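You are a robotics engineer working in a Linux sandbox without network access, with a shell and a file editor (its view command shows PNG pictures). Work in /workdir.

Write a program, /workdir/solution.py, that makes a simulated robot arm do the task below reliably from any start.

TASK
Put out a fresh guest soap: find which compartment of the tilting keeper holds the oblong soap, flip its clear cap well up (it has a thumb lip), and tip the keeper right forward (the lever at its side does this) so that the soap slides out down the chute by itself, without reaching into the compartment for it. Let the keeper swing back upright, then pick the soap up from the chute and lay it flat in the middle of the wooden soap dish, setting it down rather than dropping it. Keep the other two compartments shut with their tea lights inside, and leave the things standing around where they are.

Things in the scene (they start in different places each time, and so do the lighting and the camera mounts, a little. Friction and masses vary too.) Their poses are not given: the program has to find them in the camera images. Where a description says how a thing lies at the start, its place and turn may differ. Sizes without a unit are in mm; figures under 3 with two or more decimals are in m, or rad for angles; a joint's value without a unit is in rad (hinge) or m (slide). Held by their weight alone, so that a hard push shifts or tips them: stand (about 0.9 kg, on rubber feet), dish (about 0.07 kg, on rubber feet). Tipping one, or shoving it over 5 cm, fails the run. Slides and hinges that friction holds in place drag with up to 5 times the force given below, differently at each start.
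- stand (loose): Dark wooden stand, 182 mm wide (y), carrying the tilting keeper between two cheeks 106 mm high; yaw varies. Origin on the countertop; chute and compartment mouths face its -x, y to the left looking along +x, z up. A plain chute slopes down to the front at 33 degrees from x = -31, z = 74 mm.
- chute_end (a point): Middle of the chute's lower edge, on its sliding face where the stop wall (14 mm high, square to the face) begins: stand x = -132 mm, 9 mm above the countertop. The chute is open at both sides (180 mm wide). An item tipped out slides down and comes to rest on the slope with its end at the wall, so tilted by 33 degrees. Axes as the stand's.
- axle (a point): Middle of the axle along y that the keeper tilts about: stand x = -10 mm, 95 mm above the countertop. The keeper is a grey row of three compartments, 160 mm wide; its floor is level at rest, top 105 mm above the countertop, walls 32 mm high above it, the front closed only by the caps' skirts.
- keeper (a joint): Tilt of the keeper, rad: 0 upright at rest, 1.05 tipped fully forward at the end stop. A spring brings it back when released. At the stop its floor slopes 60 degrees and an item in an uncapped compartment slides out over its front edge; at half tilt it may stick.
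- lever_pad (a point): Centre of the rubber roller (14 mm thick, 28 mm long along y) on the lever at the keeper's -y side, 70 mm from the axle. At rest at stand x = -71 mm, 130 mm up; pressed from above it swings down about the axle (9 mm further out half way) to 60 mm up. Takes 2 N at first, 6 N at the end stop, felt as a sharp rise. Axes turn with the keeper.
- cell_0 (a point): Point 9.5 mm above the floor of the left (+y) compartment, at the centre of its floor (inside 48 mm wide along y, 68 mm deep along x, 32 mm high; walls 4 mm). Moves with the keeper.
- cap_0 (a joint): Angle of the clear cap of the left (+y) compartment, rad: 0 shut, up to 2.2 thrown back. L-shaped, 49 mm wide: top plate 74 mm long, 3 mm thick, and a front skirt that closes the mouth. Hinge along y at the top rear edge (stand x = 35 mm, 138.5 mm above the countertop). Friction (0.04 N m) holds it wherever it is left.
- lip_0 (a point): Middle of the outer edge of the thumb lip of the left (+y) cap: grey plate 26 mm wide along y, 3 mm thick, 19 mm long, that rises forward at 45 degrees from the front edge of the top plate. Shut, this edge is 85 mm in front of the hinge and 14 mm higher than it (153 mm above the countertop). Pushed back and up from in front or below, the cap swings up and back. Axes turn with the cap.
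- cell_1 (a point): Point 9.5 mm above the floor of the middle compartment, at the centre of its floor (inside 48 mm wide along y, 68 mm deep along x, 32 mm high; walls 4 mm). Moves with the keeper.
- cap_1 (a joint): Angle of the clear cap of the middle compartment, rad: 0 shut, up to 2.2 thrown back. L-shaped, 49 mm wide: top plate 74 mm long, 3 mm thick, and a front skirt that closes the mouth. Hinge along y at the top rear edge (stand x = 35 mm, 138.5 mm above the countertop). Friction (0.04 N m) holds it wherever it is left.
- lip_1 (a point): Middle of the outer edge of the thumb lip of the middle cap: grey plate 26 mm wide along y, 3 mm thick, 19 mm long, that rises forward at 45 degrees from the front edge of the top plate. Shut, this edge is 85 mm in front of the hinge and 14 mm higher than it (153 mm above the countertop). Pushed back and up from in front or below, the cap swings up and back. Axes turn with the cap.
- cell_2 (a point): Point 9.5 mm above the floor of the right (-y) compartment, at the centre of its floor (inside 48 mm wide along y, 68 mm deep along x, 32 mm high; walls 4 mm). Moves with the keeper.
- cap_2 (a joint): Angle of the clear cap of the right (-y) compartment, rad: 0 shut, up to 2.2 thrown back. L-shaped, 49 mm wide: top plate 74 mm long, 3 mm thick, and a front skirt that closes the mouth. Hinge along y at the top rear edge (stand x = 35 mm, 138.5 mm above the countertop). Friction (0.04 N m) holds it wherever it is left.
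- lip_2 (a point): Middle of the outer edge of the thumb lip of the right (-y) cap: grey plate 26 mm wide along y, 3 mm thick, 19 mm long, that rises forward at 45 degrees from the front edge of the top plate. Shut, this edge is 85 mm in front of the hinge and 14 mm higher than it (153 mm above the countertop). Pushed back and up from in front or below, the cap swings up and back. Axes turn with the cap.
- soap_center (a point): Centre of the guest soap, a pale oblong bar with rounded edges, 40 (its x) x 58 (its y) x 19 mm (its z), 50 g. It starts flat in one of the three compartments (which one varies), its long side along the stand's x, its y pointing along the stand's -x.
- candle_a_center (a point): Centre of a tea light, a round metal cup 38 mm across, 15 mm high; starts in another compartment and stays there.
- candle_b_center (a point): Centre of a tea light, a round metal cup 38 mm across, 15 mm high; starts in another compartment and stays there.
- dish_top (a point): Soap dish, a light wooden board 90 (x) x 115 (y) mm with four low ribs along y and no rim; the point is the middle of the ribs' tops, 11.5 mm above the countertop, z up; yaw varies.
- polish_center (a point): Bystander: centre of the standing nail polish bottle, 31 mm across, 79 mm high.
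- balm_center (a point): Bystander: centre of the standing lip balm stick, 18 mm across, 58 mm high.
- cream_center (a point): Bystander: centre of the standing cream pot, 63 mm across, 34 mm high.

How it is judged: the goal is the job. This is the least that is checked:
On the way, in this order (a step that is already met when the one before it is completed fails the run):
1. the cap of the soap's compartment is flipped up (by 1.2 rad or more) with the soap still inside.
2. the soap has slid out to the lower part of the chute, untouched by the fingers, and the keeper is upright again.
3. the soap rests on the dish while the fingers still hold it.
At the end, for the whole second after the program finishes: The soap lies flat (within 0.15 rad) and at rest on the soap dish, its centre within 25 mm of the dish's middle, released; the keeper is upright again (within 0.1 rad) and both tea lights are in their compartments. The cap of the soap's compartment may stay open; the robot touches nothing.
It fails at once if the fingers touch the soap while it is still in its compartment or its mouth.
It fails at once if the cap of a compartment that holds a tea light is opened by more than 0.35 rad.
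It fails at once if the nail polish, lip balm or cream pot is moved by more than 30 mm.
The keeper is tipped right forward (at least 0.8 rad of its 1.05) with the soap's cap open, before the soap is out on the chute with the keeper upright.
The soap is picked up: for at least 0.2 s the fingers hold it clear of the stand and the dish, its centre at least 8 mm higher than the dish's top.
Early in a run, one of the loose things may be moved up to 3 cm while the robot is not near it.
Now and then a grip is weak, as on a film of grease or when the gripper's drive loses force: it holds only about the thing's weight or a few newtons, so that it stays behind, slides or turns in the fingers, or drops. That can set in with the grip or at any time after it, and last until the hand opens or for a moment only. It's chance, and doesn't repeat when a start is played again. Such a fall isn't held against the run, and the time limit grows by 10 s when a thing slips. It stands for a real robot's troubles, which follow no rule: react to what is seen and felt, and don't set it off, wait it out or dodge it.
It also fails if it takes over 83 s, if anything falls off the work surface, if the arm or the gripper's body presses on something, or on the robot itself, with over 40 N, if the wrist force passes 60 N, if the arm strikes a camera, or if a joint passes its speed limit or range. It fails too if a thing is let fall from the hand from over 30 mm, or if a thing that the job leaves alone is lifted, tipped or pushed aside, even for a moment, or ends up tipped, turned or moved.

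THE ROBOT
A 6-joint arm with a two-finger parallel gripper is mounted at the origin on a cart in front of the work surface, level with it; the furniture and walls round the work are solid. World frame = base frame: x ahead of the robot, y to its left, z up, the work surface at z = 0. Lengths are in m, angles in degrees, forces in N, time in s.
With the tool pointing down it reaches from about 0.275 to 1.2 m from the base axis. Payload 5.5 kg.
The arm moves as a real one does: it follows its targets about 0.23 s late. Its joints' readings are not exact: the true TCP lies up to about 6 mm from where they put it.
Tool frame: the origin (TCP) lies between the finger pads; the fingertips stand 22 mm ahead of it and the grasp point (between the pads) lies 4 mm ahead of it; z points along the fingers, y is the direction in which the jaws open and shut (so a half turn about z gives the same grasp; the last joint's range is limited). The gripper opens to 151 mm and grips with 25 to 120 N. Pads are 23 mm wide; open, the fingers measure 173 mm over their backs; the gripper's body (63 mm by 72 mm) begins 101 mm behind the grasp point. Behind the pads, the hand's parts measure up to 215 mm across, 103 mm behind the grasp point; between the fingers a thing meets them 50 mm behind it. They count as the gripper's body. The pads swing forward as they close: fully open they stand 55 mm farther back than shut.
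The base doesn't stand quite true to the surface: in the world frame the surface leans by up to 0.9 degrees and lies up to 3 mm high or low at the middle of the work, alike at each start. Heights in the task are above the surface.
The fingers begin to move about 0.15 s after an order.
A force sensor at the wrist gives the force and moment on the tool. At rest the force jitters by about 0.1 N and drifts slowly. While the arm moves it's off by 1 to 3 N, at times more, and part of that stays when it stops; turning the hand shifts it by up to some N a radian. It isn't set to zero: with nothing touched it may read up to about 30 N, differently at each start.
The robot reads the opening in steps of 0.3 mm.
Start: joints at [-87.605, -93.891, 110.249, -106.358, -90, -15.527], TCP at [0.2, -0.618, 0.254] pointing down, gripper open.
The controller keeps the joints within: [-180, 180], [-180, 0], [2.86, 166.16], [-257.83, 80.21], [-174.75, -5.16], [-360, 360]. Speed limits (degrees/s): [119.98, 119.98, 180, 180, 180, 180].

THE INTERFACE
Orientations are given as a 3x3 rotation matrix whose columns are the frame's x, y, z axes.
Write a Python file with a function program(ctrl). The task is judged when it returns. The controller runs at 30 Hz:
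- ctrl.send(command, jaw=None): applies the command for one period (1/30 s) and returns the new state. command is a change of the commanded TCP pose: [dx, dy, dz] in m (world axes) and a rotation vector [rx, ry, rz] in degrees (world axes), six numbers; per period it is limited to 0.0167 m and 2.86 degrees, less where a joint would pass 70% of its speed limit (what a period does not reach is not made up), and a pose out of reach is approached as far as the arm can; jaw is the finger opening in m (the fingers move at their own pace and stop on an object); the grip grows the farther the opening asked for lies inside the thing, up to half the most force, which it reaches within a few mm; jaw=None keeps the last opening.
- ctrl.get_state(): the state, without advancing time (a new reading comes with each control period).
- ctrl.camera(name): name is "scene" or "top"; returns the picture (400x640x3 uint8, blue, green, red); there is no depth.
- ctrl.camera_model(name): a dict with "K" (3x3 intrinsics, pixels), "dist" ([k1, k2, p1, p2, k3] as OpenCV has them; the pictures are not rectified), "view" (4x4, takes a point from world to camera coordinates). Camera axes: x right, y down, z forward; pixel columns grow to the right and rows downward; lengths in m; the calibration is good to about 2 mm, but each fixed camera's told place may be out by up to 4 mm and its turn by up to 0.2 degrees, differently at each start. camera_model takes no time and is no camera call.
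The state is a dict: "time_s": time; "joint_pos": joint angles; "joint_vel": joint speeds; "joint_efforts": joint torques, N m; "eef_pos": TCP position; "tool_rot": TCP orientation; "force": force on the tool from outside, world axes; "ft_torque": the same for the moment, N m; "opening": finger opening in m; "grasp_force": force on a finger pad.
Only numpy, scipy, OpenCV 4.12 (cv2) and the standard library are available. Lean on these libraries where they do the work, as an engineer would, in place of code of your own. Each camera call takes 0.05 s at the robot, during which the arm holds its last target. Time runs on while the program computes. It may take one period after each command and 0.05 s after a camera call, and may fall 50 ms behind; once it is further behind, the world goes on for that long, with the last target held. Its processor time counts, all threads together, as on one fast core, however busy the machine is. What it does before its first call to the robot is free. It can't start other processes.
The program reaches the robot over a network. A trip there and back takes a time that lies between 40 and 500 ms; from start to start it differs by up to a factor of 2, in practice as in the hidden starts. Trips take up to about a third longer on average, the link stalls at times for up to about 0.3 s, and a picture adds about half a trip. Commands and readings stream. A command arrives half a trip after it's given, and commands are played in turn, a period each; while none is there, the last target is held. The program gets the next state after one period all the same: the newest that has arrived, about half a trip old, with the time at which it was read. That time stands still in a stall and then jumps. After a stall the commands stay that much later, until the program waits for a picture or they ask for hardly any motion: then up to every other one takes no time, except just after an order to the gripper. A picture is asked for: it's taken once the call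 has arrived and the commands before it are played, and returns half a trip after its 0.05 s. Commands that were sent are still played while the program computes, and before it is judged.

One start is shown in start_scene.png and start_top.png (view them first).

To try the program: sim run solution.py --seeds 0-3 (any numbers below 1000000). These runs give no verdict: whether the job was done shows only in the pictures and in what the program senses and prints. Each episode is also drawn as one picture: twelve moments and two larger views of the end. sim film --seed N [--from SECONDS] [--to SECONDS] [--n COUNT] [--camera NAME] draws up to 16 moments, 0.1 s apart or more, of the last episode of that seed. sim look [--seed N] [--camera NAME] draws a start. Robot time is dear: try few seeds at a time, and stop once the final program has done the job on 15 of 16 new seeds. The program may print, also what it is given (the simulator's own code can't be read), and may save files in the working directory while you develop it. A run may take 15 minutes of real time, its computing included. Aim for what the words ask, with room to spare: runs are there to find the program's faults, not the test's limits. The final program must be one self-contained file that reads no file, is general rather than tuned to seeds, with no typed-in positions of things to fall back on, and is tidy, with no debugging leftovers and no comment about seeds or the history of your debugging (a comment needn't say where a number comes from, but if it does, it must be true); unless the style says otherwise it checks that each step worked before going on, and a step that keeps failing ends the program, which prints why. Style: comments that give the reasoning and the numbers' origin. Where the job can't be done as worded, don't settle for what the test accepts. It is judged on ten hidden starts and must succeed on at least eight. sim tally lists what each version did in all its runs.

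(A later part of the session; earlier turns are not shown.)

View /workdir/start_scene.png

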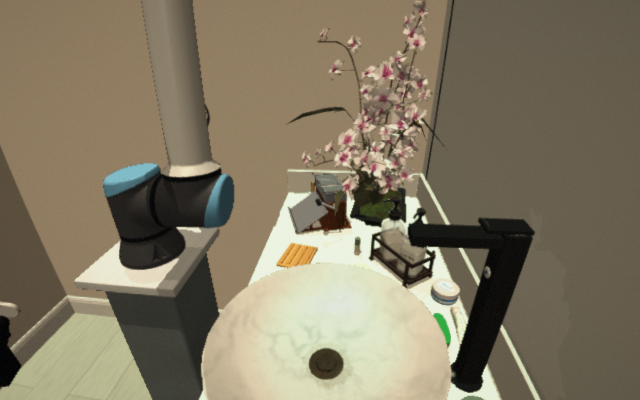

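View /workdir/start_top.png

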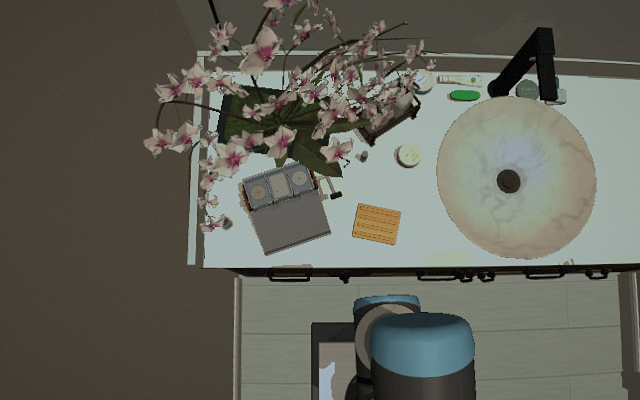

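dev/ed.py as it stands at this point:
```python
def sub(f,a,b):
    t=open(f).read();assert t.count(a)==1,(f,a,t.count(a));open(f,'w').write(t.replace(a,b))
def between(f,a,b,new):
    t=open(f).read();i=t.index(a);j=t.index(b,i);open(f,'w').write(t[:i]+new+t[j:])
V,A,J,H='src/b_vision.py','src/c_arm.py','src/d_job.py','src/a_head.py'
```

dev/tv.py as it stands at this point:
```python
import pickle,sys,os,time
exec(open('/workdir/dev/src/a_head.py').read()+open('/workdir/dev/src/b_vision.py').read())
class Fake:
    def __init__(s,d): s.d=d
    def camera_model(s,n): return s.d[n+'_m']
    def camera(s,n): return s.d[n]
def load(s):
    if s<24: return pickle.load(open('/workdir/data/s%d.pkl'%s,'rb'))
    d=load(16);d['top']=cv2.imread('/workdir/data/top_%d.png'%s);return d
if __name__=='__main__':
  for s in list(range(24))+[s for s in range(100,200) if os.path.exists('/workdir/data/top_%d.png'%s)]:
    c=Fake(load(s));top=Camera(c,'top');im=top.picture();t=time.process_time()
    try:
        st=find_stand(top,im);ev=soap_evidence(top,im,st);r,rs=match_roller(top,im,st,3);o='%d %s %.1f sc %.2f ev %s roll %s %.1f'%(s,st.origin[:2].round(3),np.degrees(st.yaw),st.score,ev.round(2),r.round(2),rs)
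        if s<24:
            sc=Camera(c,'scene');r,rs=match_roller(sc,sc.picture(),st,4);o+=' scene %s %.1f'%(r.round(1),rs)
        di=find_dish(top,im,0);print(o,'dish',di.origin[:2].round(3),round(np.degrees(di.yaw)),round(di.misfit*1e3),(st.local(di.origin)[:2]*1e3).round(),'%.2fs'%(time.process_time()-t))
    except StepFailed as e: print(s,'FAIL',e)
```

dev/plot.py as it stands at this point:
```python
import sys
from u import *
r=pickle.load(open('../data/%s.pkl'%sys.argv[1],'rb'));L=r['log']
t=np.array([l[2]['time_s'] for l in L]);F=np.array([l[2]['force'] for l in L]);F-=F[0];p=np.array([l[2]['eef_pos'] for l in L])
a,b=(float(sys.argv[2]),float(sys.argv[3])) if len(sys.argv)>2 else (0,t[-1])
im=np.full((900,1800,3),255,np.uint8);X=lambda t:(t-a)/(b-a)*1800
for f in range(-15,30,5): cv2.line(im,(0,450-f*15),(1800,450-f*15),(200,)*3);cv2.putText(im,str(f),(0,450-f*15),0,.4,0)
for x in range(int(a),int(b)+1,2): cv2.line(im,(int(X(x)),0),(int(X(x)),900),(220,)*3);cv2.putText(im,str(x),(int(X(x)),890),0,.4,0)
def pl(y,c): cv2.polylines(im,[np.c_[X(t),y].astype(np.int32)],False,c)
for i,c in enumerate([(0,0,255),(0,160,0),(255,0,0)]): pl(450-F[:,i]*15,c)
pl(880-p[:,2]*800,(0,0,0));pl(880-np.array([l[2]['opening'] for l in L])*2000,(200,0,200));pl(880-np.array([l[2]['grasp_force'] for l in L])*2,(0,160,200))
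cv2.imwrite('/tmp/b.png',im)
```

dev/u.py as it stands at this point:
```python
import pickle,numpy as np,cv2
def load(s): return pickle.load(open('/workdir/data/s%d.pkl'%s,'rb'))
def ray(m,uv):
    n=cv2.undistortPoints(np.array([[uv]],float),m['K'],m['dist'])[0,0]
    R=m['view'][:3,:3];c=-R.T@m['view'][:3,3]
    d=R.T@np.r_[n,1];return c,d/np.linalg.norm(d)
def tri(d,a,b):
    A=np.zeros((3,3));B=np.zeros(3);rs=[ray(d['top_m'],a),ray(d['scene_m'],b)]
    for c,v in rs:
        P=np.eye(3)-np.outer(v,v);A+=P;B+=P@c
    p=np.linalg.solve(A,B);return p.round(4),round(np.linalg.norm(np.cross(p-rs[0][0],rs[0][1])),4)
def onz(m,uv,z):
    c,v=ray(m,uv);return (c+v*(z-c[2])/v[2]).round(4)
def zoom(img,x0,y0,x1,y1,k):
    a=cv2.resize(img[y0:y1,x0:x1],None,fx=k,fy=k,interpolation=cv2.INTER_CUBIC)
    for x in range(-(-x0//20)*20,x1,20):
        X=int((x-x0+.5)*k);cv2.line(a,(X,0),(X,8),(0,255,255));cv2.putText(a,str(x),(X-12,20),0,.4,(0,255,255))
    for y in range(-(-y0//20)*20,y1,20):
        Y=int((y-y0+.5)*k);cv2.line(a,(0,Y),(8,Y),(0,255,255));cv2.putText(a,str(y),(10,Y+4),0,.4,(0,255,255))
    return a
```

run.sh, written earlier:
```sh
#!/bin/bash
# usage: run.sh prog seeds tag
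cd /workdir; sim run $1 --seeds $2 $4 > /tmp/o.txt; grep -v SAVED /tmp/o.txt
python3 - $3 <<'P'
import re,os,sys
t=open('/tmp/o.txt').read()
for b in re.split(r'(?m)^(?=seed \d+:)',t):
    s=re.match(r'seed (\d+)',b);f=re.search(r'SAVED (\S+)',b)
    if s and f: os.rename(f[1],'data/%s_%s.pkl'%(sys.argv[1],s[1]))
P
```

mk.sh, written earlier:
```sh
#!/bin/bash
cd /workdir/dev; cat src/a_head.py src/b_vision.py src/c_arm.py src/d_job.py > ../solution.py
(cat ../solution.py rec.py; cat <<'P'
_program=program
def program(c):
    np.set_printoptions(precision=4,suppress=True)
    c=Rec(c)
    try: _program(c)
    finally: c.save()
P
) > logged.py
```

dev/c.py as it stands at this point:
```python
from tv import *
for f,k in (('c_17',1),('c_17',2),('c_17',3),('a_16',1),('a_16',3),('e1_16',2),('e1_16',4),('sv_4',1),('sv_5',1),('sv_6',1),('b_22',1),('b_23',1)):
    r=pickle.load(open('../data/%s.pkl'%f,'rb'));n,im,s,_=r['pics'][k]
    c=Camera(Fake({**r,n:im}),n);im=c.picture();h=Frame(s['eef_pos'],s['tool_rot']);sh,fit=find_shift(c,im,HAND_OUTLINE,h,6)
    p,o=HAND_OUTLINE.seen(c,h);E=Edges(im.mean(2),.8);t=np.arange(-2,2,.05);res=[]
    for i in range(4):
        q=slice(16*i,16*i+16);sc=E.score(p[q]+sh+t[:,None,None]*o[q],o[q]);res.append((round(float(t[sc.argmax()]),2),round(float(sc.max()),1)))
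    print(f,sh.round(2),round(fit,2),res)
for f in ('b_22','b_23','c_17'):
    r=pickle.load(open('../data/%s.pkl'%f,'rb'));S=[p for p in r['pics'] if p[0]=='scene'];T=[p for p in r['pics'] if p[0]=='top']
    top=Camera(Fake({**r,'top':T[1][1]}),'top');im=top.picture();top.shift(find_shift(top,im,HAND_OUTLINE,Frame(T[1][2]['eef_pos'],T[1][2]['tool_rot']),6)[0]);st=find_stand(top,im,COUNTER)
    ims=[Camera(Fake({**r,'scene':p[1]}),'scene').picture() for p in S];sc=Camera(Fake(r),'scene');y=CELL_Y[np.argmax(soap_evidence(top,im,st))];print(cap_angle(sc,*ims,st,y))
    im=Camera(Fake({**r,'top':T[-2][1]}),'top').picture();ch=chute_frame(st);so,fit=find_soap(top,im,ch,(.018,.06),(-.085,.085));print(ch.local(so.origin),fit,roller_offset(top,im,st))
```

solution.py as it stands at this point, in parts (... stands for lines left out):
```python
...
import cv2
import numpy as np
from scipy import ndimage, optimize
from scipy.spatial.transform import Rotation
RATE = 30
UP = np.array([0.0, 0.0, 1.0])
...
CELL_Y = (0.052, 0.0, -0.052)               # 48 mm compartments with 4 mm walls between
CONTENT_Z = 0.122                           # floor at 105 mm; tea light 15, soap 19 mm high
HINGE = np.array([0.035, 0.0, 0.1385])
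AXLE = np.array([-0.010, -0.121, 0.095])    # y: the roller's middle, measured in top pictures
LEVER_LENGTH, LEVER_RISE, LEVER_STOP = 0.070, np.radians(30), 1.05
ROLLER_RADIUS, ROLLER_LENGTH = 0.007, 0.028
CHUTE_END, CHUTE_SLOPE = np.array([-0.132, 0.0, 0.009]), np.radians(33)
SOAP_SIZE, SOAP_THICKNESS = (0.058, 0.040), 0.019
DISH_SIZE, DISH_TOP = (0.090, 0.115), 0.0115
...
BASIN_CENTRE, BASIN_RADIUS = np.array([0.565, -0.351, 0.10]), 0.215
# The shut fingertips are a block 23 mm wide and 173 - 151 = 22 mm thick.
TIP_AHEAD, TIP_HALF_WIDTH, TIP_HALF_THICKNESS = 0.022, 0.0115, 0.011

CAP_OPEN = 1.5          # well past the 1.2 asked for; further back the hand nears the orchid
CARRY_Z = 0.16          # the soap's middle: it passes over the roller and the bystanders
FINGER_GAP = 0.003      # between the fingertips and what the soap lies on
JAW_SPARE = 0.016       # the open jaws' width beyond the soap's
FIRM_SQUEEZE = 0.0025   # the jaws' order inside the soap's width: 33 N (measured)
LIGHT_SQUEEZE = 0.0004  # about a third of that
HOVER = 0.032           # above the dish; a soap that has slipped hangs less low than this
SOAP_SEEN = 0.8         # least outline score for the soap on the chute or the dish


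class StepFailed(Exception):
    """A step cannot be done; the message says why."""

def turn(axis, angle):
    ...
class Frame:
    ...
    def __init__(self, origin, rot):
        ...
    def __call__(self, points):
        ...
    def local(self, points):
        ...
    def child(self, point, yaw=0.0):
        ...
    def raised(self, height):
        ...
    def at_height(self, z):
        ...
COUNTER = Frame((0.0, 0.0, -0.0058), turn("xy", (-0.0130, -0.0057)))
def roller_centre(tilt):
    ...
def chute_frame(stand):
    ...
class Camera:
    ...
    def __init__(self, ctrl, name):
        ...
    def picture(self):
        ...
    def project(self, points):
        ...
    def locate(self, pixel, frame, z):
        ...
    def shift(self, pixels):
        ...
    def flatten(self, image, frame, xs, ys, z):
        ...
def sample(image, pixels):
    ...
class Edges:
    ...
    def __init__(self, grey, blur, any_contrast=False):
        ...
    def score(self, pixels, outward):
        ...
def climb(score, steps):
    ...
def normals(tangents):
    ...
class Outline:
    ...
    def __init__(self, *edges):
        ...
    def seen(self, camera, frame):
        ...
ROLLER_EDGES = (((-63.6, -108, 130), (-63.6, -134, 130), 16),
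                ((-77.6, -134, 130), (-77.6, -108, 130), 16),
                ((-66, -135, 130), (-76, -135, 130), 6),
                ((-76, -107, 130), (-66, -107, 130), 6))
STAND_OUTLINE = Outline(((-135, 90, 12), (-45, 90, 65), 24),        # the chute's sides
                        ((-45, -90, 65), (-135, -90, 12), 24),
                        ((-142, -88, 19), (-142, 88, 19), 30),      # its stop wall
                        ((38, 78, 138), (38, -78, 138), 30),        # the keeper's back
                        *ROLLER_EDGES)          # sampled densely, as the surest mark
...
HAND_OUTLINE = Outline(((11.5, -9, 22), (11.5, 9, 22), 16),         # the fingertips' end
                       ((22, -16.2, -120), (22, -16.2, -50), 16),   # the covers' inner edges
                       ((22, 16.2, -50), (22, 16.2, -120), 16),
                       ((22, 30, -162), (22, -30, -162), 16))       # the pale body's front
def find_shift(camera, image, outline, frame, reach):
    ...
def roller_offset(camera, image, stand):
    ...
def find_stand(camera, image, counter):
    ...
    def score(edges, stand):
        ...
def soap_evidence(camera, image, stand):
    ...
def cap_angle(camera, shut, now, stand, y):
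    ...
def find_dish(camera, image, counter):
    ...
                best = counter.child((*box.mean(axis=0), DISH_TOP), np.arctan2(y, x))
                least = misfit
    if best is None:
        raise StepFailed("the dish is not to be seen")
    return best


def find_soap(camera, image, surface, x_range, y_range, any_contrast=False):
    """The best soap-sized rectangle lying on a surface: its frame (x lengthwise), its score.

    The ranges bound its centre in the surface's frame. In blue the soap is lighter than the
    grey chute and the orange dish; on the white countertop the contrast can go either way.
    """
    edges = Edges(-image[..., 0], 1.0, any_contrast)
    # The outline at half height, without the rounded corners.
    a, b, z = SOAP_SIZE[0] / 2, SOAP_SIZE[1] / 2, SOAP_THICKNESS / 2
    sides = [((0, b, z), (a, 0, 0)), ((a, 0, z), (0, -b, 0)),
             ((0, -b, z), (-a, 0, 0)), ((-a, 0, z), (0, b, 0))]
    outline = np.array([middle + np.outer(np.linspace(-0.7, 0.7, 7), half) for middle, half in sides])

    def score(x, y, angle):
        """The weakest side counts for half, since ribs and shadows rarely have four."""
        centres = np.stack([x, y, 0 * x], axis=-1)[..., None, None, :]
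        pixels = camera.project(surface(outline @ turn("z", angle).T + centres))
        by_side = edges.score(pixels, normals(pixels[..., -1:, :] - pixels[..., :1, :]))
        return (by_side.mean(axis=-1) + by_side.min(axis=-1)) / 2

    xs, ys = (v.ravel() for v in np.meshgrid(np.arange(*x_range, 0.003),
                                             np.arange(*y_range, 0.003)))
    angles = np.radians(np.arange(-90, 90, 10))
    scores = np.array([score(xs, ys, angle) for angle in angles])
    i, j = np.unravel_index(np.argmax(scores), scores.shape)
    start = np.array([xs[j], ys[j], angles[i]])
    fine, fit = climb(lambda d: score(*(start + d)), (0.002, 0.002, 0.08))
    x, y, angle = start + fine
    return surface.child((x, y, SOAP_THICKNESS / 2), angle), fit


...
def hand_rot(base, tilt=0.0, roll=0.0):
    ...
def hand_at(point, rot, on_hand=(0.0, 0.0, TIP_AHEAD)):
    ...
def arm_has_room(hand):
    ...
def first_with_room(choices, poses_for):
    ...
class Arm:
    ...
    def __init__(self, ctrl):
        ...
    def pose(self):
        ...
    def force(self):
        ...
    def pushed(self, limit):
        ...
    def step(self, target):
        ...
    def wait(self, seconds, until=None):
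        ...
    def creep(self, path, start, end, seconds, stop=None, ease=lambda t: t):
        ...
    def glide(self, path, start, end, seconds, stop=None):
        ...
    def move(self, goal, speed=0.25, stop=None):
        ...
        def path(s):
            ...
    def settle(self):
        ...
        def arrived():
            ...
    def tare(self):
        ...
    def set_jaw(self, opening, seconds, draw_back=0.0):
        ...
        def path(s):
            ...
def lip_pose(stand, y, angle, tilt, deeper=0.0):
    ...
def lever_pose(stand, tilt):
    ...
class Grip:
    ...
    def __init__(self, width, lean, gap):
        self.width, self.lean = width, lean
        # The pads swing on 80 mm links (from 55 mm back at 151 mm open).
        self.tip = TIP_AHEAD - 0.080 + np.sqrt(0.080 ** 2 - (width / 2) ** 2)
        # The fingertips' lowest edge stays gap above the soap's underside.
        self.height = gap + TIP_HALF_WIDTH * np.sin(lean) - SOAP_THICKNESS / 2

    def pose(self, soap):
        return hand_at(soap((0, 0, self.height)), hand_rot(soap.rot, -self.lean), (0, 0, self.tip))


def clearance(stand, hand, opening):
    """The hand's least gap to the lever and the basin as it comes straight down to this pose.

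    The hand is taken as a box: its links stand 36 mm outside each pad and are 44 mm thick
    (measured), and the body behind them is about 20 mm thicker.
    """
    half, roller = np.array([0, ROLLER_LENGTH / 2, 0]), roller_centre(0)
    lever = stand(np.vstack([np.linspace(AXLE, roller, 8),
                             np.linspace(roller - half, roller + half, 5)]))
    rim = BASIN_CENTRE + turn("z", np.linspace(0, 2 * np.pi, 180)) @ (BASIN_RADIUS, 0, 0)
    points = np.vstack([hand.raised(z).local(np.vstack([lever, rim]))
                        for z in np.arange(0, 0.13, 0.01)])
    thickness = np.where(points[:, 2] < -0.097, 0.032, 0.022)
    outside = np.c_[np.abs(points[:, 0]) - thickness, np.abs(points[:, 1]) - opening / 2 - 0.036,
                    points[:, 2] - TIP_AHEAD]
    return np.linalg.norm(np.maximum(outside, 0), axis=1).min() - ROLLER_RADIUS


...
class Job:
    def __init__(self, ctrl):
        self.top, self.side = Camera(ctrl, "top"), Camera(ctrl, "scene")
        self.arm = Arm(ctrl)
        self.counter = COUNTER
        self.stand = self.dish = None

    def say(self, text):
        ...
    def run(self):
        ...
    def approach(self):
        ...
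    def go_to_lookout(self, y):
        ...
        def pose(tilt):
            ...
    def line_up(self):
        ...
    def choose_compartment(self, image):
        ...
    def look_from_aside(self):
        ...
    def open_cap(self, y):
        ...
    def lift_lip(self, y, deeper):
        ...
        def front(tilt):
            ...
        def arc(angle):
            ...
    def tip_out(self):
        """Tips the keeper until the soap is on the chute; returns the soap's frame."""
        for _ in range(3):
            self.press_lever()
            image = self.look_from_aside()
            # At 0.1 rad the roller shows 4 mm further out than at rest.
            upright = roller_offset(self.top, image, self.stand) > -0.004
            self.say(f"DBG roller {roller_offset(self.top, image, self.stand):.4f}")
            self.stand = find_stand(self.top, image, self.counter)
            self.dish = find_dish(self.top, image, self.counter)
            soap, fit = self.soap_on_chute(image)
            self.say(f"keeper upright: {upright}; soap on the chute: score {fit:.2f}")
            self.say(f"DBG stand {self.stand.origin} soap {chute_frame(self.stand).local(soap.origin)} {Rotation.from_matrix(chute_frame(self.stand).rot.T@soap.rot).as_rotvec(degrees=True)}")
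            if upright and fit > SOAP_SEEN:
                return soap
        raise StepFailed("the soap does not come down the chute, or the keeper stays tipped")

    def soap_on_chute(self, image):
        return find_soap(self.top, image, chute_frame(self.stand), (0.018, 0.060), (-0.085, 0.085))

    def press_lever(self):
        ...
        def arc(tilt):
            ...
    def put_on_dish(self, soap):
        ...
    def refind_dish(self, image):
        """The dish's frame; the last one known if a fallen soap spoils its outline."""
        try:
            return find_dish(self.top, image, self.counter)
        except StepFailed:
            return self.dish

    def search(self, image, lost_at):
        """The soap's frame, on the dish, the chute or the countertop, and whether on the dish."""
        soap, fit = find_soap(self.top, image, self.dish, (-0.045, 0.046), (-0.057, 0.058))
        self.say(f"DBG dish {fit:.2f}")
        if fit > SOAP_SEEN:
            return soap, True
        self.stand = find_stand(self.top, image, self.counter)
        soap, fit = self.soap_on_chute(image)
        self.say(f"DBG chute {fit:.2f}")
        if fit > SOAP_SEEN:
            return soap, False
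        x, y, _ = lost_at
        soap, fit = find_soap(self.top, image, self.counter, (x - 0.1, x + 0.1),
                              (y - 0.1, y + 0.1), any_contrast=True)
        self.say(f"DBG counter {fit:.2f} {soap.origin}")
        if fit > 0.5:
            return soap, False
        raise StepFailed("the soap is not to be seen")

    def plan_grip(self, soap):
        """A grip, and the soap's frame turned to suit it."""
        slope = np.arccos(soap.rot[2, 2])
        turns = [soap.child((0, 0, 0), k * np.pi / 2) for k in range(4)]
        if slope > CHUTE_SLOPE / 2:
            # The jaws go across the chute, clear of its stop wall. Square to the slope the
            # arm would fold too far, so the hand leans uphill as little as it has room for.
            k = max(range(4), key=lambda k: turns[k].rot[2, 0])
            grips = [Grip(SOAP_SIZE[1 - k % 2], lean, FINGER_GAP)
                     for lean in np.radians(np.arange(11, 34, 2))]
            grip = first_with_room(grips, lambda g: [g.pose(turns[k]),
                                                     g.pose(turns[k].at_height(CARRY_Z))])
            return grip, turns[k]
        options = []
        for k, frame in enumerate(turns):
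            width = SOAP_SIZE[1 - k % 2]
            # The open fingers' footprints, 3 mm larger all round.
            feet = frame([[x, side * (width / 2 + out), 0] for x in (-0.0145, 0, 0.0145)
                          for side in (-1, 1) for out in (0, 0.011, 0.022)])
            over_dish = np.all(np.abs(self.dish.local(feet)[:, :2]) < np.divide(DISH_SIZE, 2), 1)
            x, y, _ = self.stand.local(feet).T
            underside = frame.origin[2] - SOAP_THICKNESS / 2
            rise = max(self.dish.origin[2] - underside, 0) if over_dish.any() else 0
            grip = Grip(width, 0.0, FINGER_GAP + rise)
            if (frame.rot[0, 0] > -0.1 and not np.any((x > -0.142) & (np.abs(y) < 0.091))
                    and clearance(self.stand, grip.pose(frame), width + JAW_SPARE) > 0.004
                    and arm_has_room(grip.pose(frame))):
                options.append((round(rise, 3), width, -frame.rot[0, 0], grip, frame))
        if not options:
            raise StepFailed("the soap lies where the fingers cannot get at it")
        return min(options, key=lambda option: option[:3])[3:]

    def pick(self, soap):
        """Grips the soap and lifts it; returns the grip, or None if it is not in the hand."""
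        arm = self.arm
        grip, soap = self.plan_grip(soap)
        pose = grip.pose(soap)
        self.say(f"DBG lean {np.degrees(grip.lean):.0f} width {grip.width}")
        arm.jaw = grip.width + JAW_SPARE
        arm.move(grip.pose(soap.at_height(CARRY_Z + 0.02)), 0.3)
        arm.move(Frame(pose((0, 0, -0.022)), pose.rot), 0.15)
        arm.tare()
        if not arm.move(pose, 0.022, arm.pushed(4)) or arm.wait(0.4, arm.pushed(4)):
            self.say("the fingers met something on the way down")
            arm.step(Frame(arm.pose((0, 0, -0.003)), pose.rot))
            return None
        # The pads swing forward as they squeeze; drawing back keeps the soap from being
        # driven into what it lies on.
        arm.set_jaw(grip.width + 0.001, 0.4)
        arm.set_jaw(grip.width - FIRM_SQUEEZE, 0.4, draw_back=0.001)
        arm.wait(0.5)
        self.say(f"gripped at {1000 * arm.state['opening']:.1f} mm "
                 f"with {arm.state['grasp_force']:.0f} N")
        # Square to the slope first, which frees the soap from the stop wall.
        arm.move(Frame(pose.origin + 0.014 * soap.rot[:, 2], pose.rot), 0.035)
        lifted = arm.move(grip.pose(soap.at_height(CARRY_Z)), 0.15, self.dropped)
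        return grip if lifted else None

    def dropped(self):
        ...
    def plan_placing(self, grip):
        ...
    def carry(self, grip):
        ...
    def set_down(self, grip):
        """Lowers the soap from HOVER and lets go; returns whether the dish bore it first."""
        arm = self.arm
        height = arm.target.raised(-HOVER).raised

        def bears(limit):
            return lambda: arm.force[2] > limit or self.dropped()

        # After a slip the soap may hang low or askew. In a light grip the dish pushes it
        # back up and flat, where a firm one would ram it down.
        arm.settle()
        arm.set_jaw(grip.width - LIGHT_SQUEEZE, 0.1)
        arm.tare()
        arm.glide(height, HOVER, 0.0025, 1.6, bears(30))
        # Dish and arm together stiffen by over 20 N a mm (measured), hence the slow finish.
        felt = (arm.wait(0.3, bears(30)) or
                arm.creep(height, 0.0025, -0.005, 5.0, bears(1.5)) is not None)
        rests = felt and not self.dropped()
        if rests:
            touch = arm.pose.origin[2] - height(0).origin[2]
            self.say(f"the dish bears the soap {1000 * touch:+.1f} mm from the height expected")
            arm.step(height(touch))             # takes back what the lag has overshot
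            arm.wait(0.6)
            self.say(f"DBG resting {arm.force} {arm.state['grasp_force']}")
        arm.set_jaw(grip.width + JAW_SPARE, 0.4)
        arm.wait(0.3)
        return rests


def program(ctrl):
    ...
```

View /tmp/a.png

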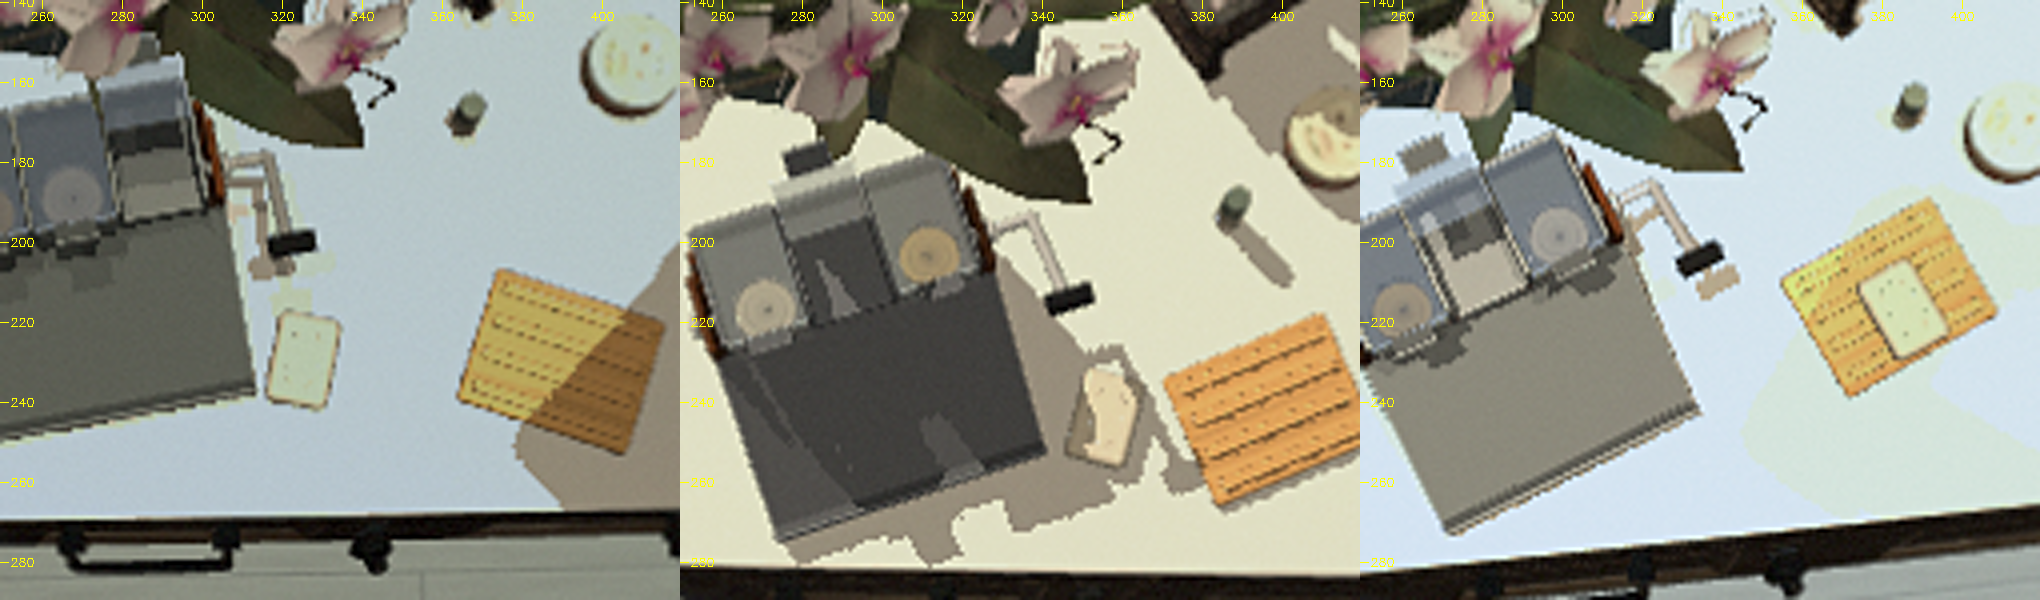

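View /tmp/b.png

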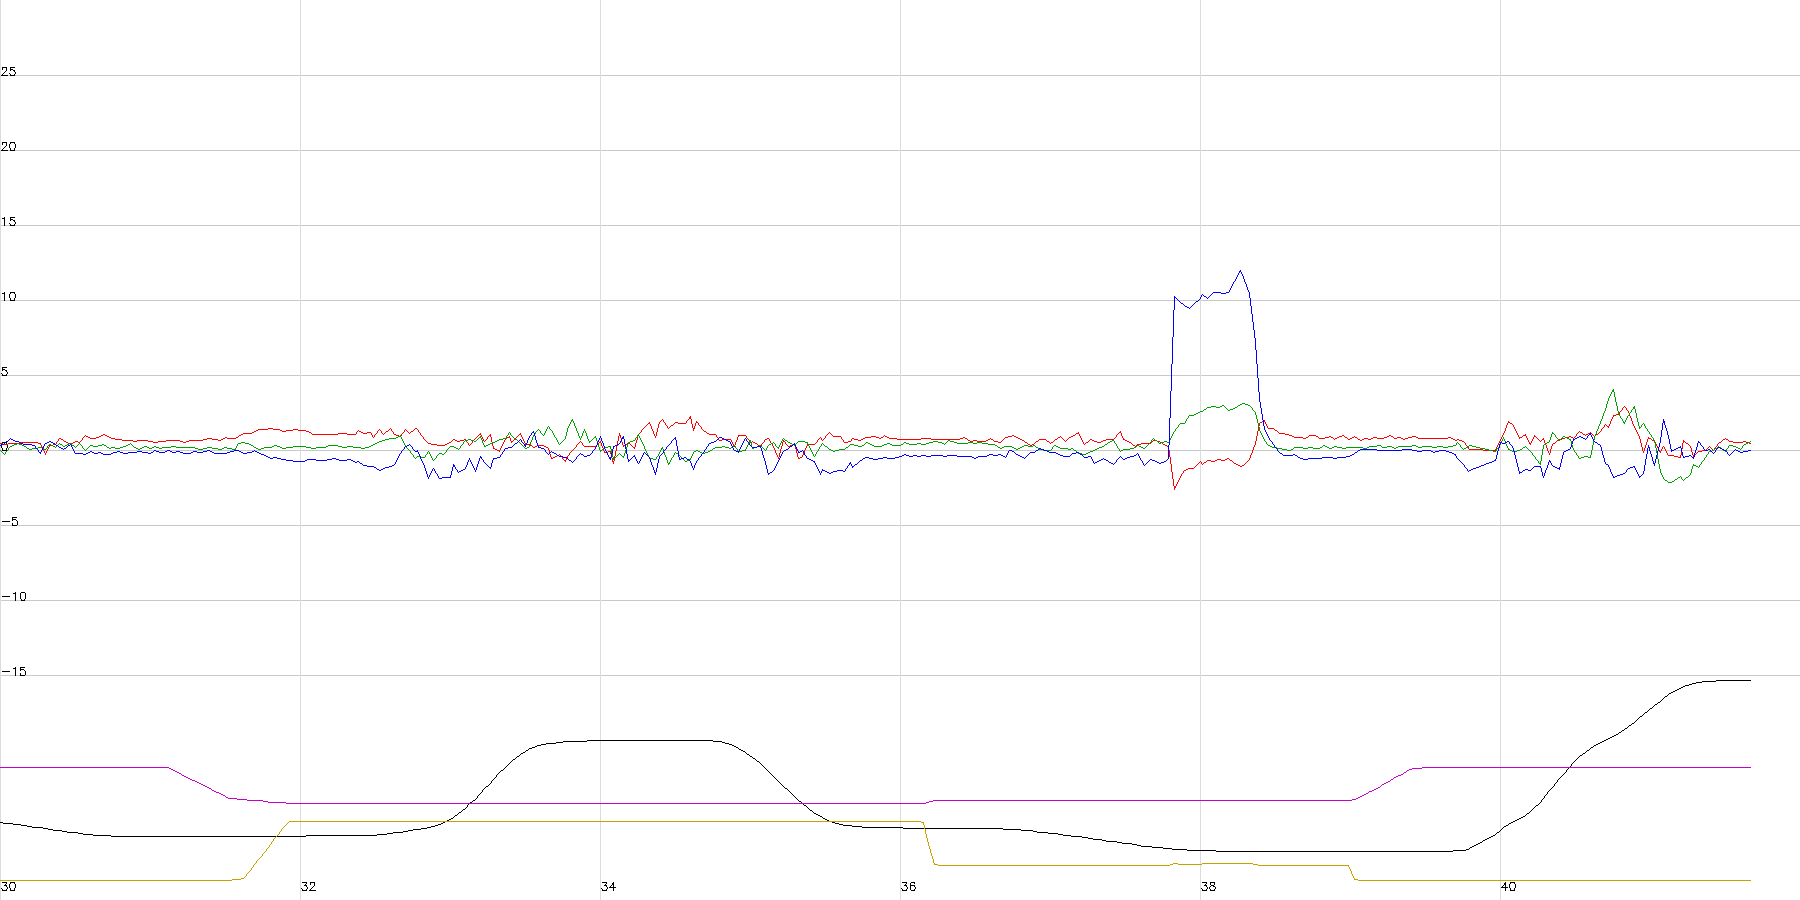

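```bash
cd /workdir/dev; python3 - <<'E'
from ed import *
between(V,'def find_soap','    # The outline at half','''def find_soap(camera, edges, surface, x_range, y_range, allowed=None):
    """The best soap-sized rectangle lying on a surface: its frame (x lengthwise), its score.

    The ranges bound its centre in the surface's frame, as may a test on world points.
    """
''')
sub(V,'''    angles = np.radians(np.arange(-90, 90, 10))
''','''    if allowed:
        keep = allowed(surface(np.c_[xs, ys, 0 * xs]))
        xs, ys = xs[keep], ys[keep]
    angles = np.radians(np.arange(-90, 90, 10))
''')
t=open(V).read().rstrip()+'''


def pale_edges(image):
    """In blue the soap is lighter than both the grey chute and the orange dish."""
    return Edges(-image[..., 0], 1.0)


'''
open(V,'w').write(t)
sub(J,'''        return find_soap(self.top, image, chute_frame(self.stand), (0.018, 0.060), (-0.085, 0.085))''','''        return find_soap(self.top, pale_edges(image), chute_frame(self.stand),
                         (0.018, 0.060), (-0.085, 0.085))''')
sub(J,"find_soap(self.top, image, self.dish, (-0.045, 0.046), (-0.057, 0.058))","find_soap(self.top, pale_edges(image), self.dish,\n                              (-0.045, 0.046), (-0.057, 0.058))")
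E
cat > c.py <<'E'
from tv import *
for f in ('tc_7','tc_11','th_8','c_17','b_22','b_23'):
    r=pickle.load(open('../data/%s.pkl'%f,'rb'));T=[p for p in r['pics'] if p[0]=='top']
    top=Camera(Fake(r),'top');b,n=[Camera(Fake({**r,'top':p[1]}),'top').picture() for p in T[-2:]];st=find_stand(top,b,COUNTER);d=find_dish(top,b,COUNTER)
    def ok(p):
        x,y,_=st.local(p).T;return ((x<-.155)|(abs(y)>.105))&(np.abs(d.local(p)[:,:2])>np.divide(DISH_SIZE,2)).any(1)
    x,y,_=st((-.115,-.135,0))
    for name,g,bl in [('B',(n-b)[...,0],1),('R',(n-b)[...,2],1),('norm',np.linalg.norm(n-b,axis=2),1),('B.7',(n-b)[...,0],.7),('R-B',(n-b)[...,2]-(n-b)[...,0],1)]:
        so,fit=find_soap(top,Edges(g,bl,True),COUNTER,(x-.1,x+.1),(y-.1,y+.1),ok);print(f,name,(st.local(so.origin)*1e3).round(1),np.degrees(np.arctan2(so.rot[1,0],so.rot[0,0])).round(),round(fit,2))
E
python3 c.py
```

```text
tc_7 B [ -14.8 -117.7    9.5] 16.0 1.06
tc_7 R [ -14.5 -118.2    9.5] 7.0 1.01
tc_7 norm [ -50.4 -126.4    9.5] -79.0 1.15
tc_7 B.7 [ -15.4 -115.7    9.5] 14.0 1.01
tc_7 R-B [-113.8 -134.7    9.5] -15.0 0.96
tc_11 B [ -57.  -136.7    9.5] 22.0 0.83
tc_11 R [ -55.6 -135.8    9.5] 19.0 0.9
tc_11 norm [ -44.1 -126.3    9.5] -73.0 1.16
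tc_11 B.7 [ -14.9 -118.     9.5] 21.0 0.7
tc_11 R-B [-116.8 -139.     9.5] -13.0 0.64
th_8 B [ -81.7 -236.2    9.5] 23.0 0.22
th_8 R [-164.9    0.2    9.5] 20.0 0.25
th_8 norm [-164.4    3.8    9.5] 15.0 0.31
th_8 B.7 [ -81.6 -235.9    9.5] 22.0 0.2
th_8 R-B [ -80.9 -235.2    9.5] 23.0 0.21
c_17 B [ -34.3 -245.8    9.5] -58.0 0.2
c_17 R [ -92.8 -140.5    9.5] -52.0 0.2
c_17 norm [ -88.3 -138.4    9.5] -57.0 0.23
c_17 B.7 [ -32.2 -245.1    9.5] -55.0 0.19
c_17 R-B [ -34.4 -247.1    9.5] -58.0 0.2
b_22 B [ -86.3 -214.     9.5] 69.0 0.21
b_22 R [ -87.  -205.8    9.5] 70.0 0.13
b_22 norm [ -83.7 -212.4    9.5] 62.0 0.19
b_22 B.7 [ -86.5 -213.9    9.5] 69.0 0.2
b_22 R-B [ -83.9 -212.2    9.5] 67.0 0.19
b_23 B [-125.5 -222.6    9.5] -70.0 0.07
b_23 R [-122.5 -221.4    9.5] -82.0 0.09
b_23 norm [-110.7 -226.4    9.5] -87.0 0.18
b_23 B.7 [ -22.9 -139.5    9.5] -21.0 0.06
b_23 R-B [-128.2 -225.6    9.5] -76.0 0.13
```

```bash
cd /workdir/dev; python3 plot.py tc_7 30 42; cat > c2.py <<'E'
from tv import *
from u import zoom
o=[]
for f in ('tc_7','tc_11'):
    r=pickle.load(open('../data/%s.pkl'%f,'rb'));T=[p for p in r['pics'] if p[0]=='top'];top=Camera(Fake(r),'top')
    b,n=[Camera(Fake({**r,'top':p[1]}),'top').picture() for p in T[-2:]];print(find_stand(top,b,COUNTER).origin,find_stand(top,n,COUNTER).origin)
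    o.append(zoom((128+2*(n-b)).clip(0,255).astype(np.uint8),250,140,420,290,4))
cv2.imwrite('/tmp/a.png',np.hstack(o))
E
python3 c2.py
```

View /tmp/a.png

```text
[ 0.53998348  0.28286605 -0.00639959] [ 0.54336791  0.27934169 -0.00633447]
[ 0.50646535  0.24804476 -0.00613793] [ 0.51227121  0.25124295 -0.00614642]
```

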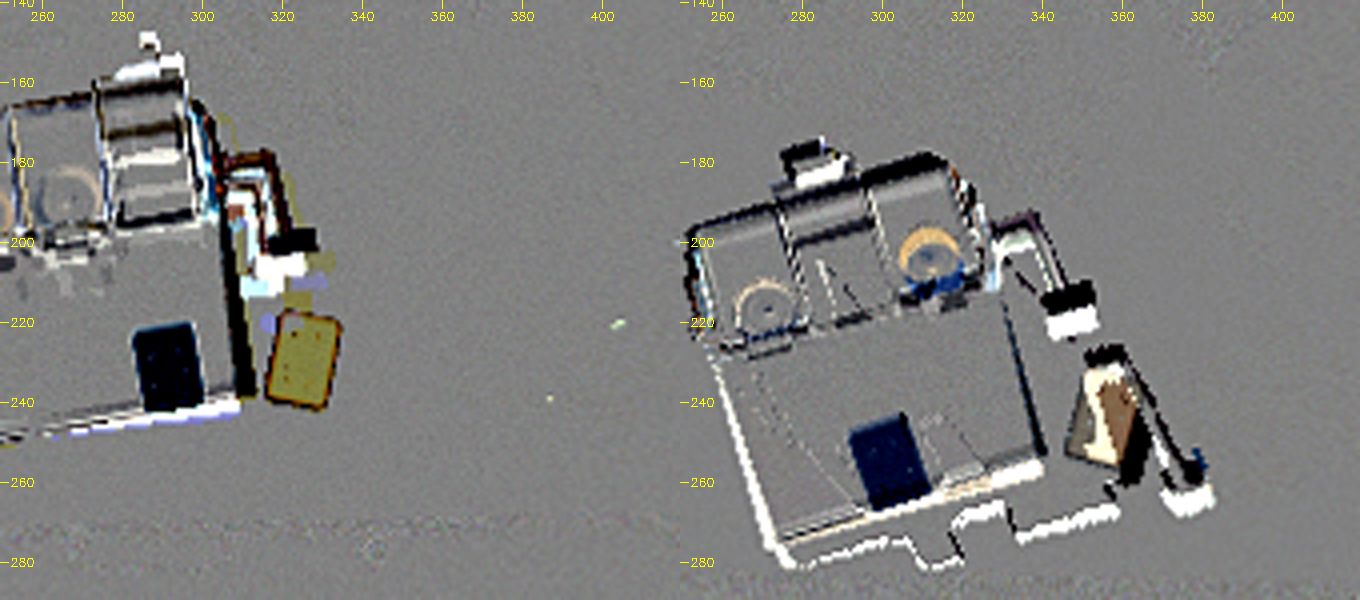

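```bash
cd /workdir/dev; python3 - <<'E'
from ed import *
between(J,'    def search','    def pick','''    def search(self, image, lost_at):
        """The soap's frame, on the dish, the chute or the countertop, and whether on the dish."""
        soap, fit = find_soap(self.top, pale_edges(image), self.dish,
                              (-0.045, 0.046), (-0.057, 0.058))
        self.say(f"DBG dish {fit:.2f}")
        if fit > SOAP_SEEN:
            return soap, True
        self.stand = find_stand(self.top, image, self.counter)
        soap, fit = self.soap_on_chute(image)
        self.say(f"DBG chute {fit:.2f}")
        if fit > SOAP_SEEN:
            return soap, False
        # Pale on white is faint, so look for what has changed since the countertop was bare:
        # in tint first, which shadows disturb least, then in brightness.
        blue, _, red = cv2.split(image - self.bare_counter)
        x, y, _ = lost_at
        for change in (red - blue, blue):
            soap, fit = find_soap(self.top, Edges(change, 1.0, any_contrast=True), self.counter,
                                  (x - 0.11, x + 0.11), (y - 0.11, y + 0.11),
                                  lambda points: ~self.over_stand(points, 0.015))
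            self.say(f"DBG counter {fit:.2f} {self.stand.local(soap.origin)}")
            if fit > 0.4:                       # with no soap there it scores about 0.2
                return soap, False
        raise StepFailed("the soap is not to be seen")

    def over_stand(self, points, margin=0.0):
        x, y, _ = self.stand.local(points).T
        return (x > -0.142 - margin) & (np.abs(y) < 0.091 + margin)

    def grip_on_chute(self, soap):
        """A grip, and the soap's frame turned to suit it.

        The jaws go across the chute, clear of its stop wall. Square to the slope the arm
        would fold too far, so the hand leans uphill, as little as the arm has room for.
        """
        frame, width = max(quarter_turns(soap), key=lambda option: option[0].rot[2, 0])
        grips = [Grip(width, lean, FINGER_GAP) for lean in np.radians(np.arange(11, 34, 2))]
        grip = first_with_room(grips, lambda g: [g.pose(frame), g.pose(frame.at_height(CARRY_Z))])
        return grip, frame

    def grip_on_level(self, soap):
        """As grip_on_chute, for a soap that has fallen on the dish or the countertop.

        Best is a grip low on the soap, then across its width, then with the hand upright.
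        """
        options = []
        for frame, width in quarter_turns(soap):
            # Where the open fingers come down, 3 mm larger all round.
            feet = frame([[x, side * (width / 2 + out), 0] for x in (-0.0145, 0, 0.0145)
                          for side in (-1, 1) for out in (0, 0.011, 0.022)])
            if frame.rot[0, 0] < -0.1 or self.over_stand(feet).any():
                continue
            over_dish = np.all(2 * np.abs(self.dish.local(feet)[:, :2]) < DISH_SIZE, axis=1).any()
            rise = SOAP_THICKNESS / 2 - self.dish.local(frame.origin)[2] if over_dish else 0.0
            for lean in np.radians([0, -10, 10, -20, 20]):
                grip = Grip(width, lean, FINGER_GAP + rise)
                pose = grip.pose(frame)
                if clearance(self.stand, pose, width + JAW_SPARE) > 0.004 and arm_has_room(pose):
                    options.append((round(rise, 3), width, abs(lean), grip, frame))
        if not options:
            raise StepFailed("the soap lies where the fingers cannot get at it")
        return min(options, key=lambda option: option[:3])[3:]

''')
sub(J,"        grip, soap = self.plan_grip(soap)\n","        sloping = soap.rot[2, 2] < np.cos(CHUTE_SLOPE / 2)\n        grip, soap = self.grip_on_chute(soap) if sloping else self.grip_on_level(soap)\n")
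sub(J,"TIP_HALF_WIDTH * np.sin(lean)","TIP_HALF_WIDTH * abs(np.sin(lean))")
sub(J,"def clearance",'''def quarter_turns(soap):
    """The soap's frame turned four ways about its z, each with the soap's size along its y."""
    return [(soap.child((0, 0, 0), k * np.pi / 2), SOAP_SIZE[1 - k % 2]) for k in range(4)]


def clearance''')
sub(J,"            if upright and fit > SOAP_SEEN:\n","            if upright and fit > SOAP_SEEN:\n                self.bare_counter = image\n")
sub(J,"self.stand = self.dish = None","self.stand = self.dish = self.bare_counter = None")
between(J,"        # After a slip the soap may hang","        arm.set_jaw(grip.width + JAW_SPARE, 0.4)",'''        # After a slip the soap may hang low or askew. Eased to 12 N, the grip lets the dish
        # push it back up and flat; it changes by about 10.5 N a mm of the order (measured).
        arm.settle()
        arm.set_jaw(arm.jaw + np.clip((arm.state["grasp_force"] - 12) / 10500, 0, 0.002), 0.1)
        arm.tare()
        blocked = (arm.glide(height, HOVER, 0.0025, 1.5, bears(30)) is not None
                   or arm.wait(0.4, bears(30)))
        rests = blocked or bears(1.5)()
        if not rests:
            # The contact stiffens by over 20 N a mm (measured), hence the slow finish.
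            rests = blocked = arm.creep(height, 0.0025, -0.005, 5.0, bears(1.5)) is not None
        touch = arm.pose.origin[2] - height(0).origin[2]
        if blocked:
            arm.step(height(touch))             # takes back what the lag has overshot
        rests = rests and not arm.wait(0.6, self.dropped)
        self.say(f"the dish bears the soap: {rests}, {1000 * touch:+.1f} mm from where expected")
        self.say(f"DBG resting {arm.force} {arm.state['grasp_force']}")
''')
sub(H,"FIRM_SQUEEZE = 0.0025   # the jaws' order inside the soap's width: 33 N (measured)\nLIGHT_SQUEEZE = 0.0004  # about a third of that\nHOVER = 0.032 ","SQUEEZE = 0.0025        # the jaws' order inside the soap's width: 33 N (measured)\nHOVER = 0.028 ")
sub(J,'FIRM_SQUEEZE','SQUEEZE')
E
./mk.sh
python3 - <<'E'
s=open('/workdir/dev/logged.py').read()
co='''
_carry=Job.carry
def carry(self,grip):
    if hasattr(self,'once'): return _carry(self,grip)
    self.once=1;a=self.arm
    p=self.counter.local(self.stand((-0.14,-0.175,0)));f=grip.pose(self.counter.child((p[0],p[1],SOAP_THICKNESS/2+0.012),-0.5))
    a.move(f.raised(0.14));a.move(f,0.12);a.settle();j=a.jaw;a.set_jaw(0.05,0.2);a.wait(.4);a.move(f.raised(0.14));a.jaw=j
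    return False
Job.carry=carry
'''
open('/workdir/dev/t_counter.py','w').write(s+co)
E
./run.sh dev/t_counter.py 12 tc; ./run.sh dev/logged.py 30-33 d
```

```text
seed 12: ran (58.63 s, 2.05 s of it while the program computed)
  peaks (forces smoothed over 0.04 s; joint_speed as a share of its limit): {'wrist_N': 12.31, 'joint_speed': 0.63}
  printed:
      4.3 s  DBG tips [-1.3836  0.6365] 1.72
      5.5 s  DBG tips [-1.4121  0.6489] 1.73
      5.5 s  DBG stand [ 0.5367  0.2695 -0.0062] 13.0 dish [-0.1426 -0.2707  0.0115]
      5.5 s  soap evidence, left to right: [-0.93  0.91 -0.97]
     13.2 s  the cap stands at 1.53 rad
     17.4 s  DBG lever dz 0.0002
     21.2 s  lever stop felt at 7.2 N DBG 1.0625
     25.8 s  DBG roller 0.0004
     25.8 s  keeper upright: True; soap on the chute: score 1.53
     25.8 s  DBG stand [ 0.5359  0.2696 -0.0061] soap [0.0323 0.0036 0.0095] [ 0.     -0.      4.5487]
     25.8 s  DBG lean 11 width 0.04
     32.3 s  gripped at 38.6 mm with 34 N
     37.7 s  the soap was not set down; looking for it
     39.7 s  DBG dish 0.37
     39.7 s  DBG chute 0.11
     39.7 s  DBG counter 1.20 [-0.1383 -0.1759  0.0095]
     39.7 s  the soap lies 94 mm from the dish's middle
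     39.7 s  DBG lean 0 width 0.04
     46.2 s  gripped at 38.3 mm with 26 N
     47.6 s  DBG gaps [0.056 0.068 0.053 0.087 0.055 0.097 0.053 0.077 0.061 0.061 0.077]
     54.1 s  the dish bears the soap: True, +0.6 mm from where expected
     54.1 s  DBG resting [-0.7775 -0.0251  1.9263] 16.17378294467926
     56.9 s  DBG dish 1.70
     56.9 s  the soap lies 1 mm from the dish's middle
     56.9 s  done: the soap is on the dish
seed 12 drawn, picture: /workdir/pics/film_38_12.png
1 run
seed 30: ran (46.79 s, 0.88 s of it while the program computed)
  peaks (forces smoothed over 0.04 s; joint_speed as a share of its limit): {'wrist_N': 13.15, 'joint_speed': 0.59}
  printed:
      4.1 s  DBG tips [0.5051 2.4462] 1.36
      5.4 s  DBG tips [0.5553 2.3473] 1.33
      5.4 s  DBG stand [ 0.5349  0.2168 -0.0056] 15.0 dish [-0.1419 -0.208   0.0115]
      5.4 s  soap evidence, left to right: [ 0.88 -0.93 -0.87]
     13.2 s  the cap stands at 1.56 rad
     17.7 s  DBG lever dz 0.0003
     21.5 s  lever stop felt at 8.2 N DBG 1.0641666666666667
     26.1 s  DBG roller 0.0004
     26.1 s  keeper upright: True; soap on the chute: score 0.87
     26.1 s  DBG stand [ 0.5343  0.2172 -0.0053] soap [0.0319 0.0491 0.0095] [ 0.     -0.     -4.2235]
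     26.1 s  DBG lean 11 width 0.04
     32.6 s  gripped at 38.3 mm with 34 N
     33.8 s  DBG gaps [0.03  0.03  0.018 0.032 0.016 0.051 0.034 0.066 0.04  0.055 0.034]
     42.1 s  the dish bears the soap: True, -0.8 mm from where expected
     42.1 s  DBG resting [ 0.4781 -0.0293 -0.1734] 9.811180830001831
     45.0 s  DBG dish 1.43
     45.0 s  the soap lies 2 mm from the dish's middle
     45.0 s  done: the soap is on the dish
seed 31: ran (44.38 s, 0.86 s of it while the program computed)
  peaks (forces smoothed over 0.04 s; joint_speed as a share of its limit): {'wrist_N': 11.86, 'joint_speed': 0.58}
  printed:
      4.3 s  DBG tips [-1.0095 -1.4471] 1.67
      5.5 s  DBG tips [-0.9136 -1.5463] 1.67
      5.5 s  DBG stand [ 0.5542  0.269  -0.0061] 4.8 dish [-0.1004 -0.2425  0.0115]
      5.5 s  soap evidence, left to right: [ 0.29 -0.98 -0.93]
     13.1 s  the cap stands at 1.49 rad
     17.4 s  DBG lever dz 0.0004
     21.4 s  lever stop felt at 7.3 N DBG 1.0666666666666669
     26.1 s  DBG roller 0.0006
     26.1 s  keeper upright: True; soap on the chute: score 1.61
     26.1 s  DBG stand [ 0.5546  0.2689 -0.0058] soap [0.0359 0.0502 0.0095] [ 0.      0.     -5.9183]
     26.1 s  DBG lean 11 width 0.04
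     32.5 s  gripped at 38.3 mm with 32 N
     33.7 s  DBG gaps [0.035 0.041 0.02  0.038 0.033 0.05  0.047 0.07  0.048 0.083 0.035]
     39.9 s  the dish bears the soap: True, +2.5 mm from where expected
     39.9 s  DBG resting [-0.8845 -0.095   2.3175] 13.496827483177185
     42.7 s  DBG dish 1.85
     42.7 s  the soap lies 2 mm from the dish's middle
     42.7 s  done: the soap is on the dish
seed 32: ran (46.98 s, 0.99 s of it while the program computed)
  peaks (forces smoothed over 0.04 s; joint_speed as a share of its limit): {'wrist_N': 15.63, 'joint_speed': 0.58}
  printed:
      4.2 s  DBG tips [-3.7192  0.1873] 1.67
      5.5 s  DBG tips [-3.6108  0.0917] 1.71
      5.5 s  DBG stand [ 0.5164  0.2412 -0.006 ] 7.7 dish [-0.0479 -0.28    0.0115]
      5.5 s  soap evidence, left to right: [-0.92  0.81 -0.97]
     13.1 s  the cap stands at 1.50 rad
     17.4 s  DBG lever dz 0.0004
     21.6 s  lever stop felt at 7.0 N DBG 1.0708333333333335
     26.3 s  DBG roller 0.0004
     26.3 s  keeper upright: True; soap on the chute: score 1.54
     26.3 s  DBG stand [ 0.5155  0.2412 -0.0056] soap [0.0307 0.0029 0.0095] [ 0.     -0.      5.0193]
     26.3 s  DBG lean 11 width 0.04
     32.9 s  gripped at 38.3 mm with 34 N
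     34.1 s  DBG gaps [0.027 0.019 0.024 0.02  0.028 0.033 0.041 0.051 0.06  0.044 0.068]
     42.3 s  the dish bears the soap: True, -0.5 mm from where expected
     42.3 s  DBG resting [-0.8817  0.5023  2.9146] 12.576814591884613
     45.1 s  DBG dish 1.50
     45.1 s  the soap lies 3 mm from the dish's middle
     45.1 s  done: the soap is on the dish
seed 33: ran (47.53 s, 0.97 s of it while the program computed)
  peaks (forces smoothed over 0.04 s; joint_speed as a share of its limit): {'wrist_N': 13.25, 'joint_speed': 0.58}
  printed:
      4.3 s  DBG tips [-0.8017  0.2785] 1.70
      5.6 s  DBG tips [-0.7972  0.2144] 1.75
      5.6 s  DBG stand [ 0.5274  0.1953 -0.0053] 6.8 dish [-0.1008 -0.235   0.0115]
      5.6 s  soap evidence, left to right: [-0.92 -0.97  1.  ]
     13.7 s  the cap stands at 1.56 rad
     18.3 s  DBG lever dz 0.0000
     22.1 s  lever stop felt at 7.9 N DBG 1.0625
     26.8 s  DBG roller 0.0000
     26.8 s  keeper upright: True; soap on the chute: score 1.45
     26.8 s  DBG stand [ 0.5278  0.1951 -0.0053] soap [ 0.0297 -0.054   0.0095] [ 0.     -0.     -1.4544]
     26.8 s  DBG lean 15 width 0.04
     33.0 s  gripped at 38.3 mm with 33 N
     34.3 s  DBG gaps [0.022 0.033 0.023 0.051 0.023 0.043 0.007 0.027 0.024 0.021 0.033]
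     42.6 s  the dish bears the soap: True, -0.7 mm from where expected
     42.6 s  DBG resting [0.0009 0.1549 0.4626] 9.788530021905899
     45.6 s  DBG dish 1.75
     45.6 s  the soap lies 3 mm from the dish's middle
     45.6 s  done: the soap is on the dish
seed 30 drawn, picture: /workdir/pics/film_42_30.png
seed 31 drawn, picture: /workdir/pics/film_42_31.png
seed 32 drawn, picture: /workdir/pics/film_42_32.png
seed 33 drawn, picture: /workdir/pics/film_42_33.png
4 run
```

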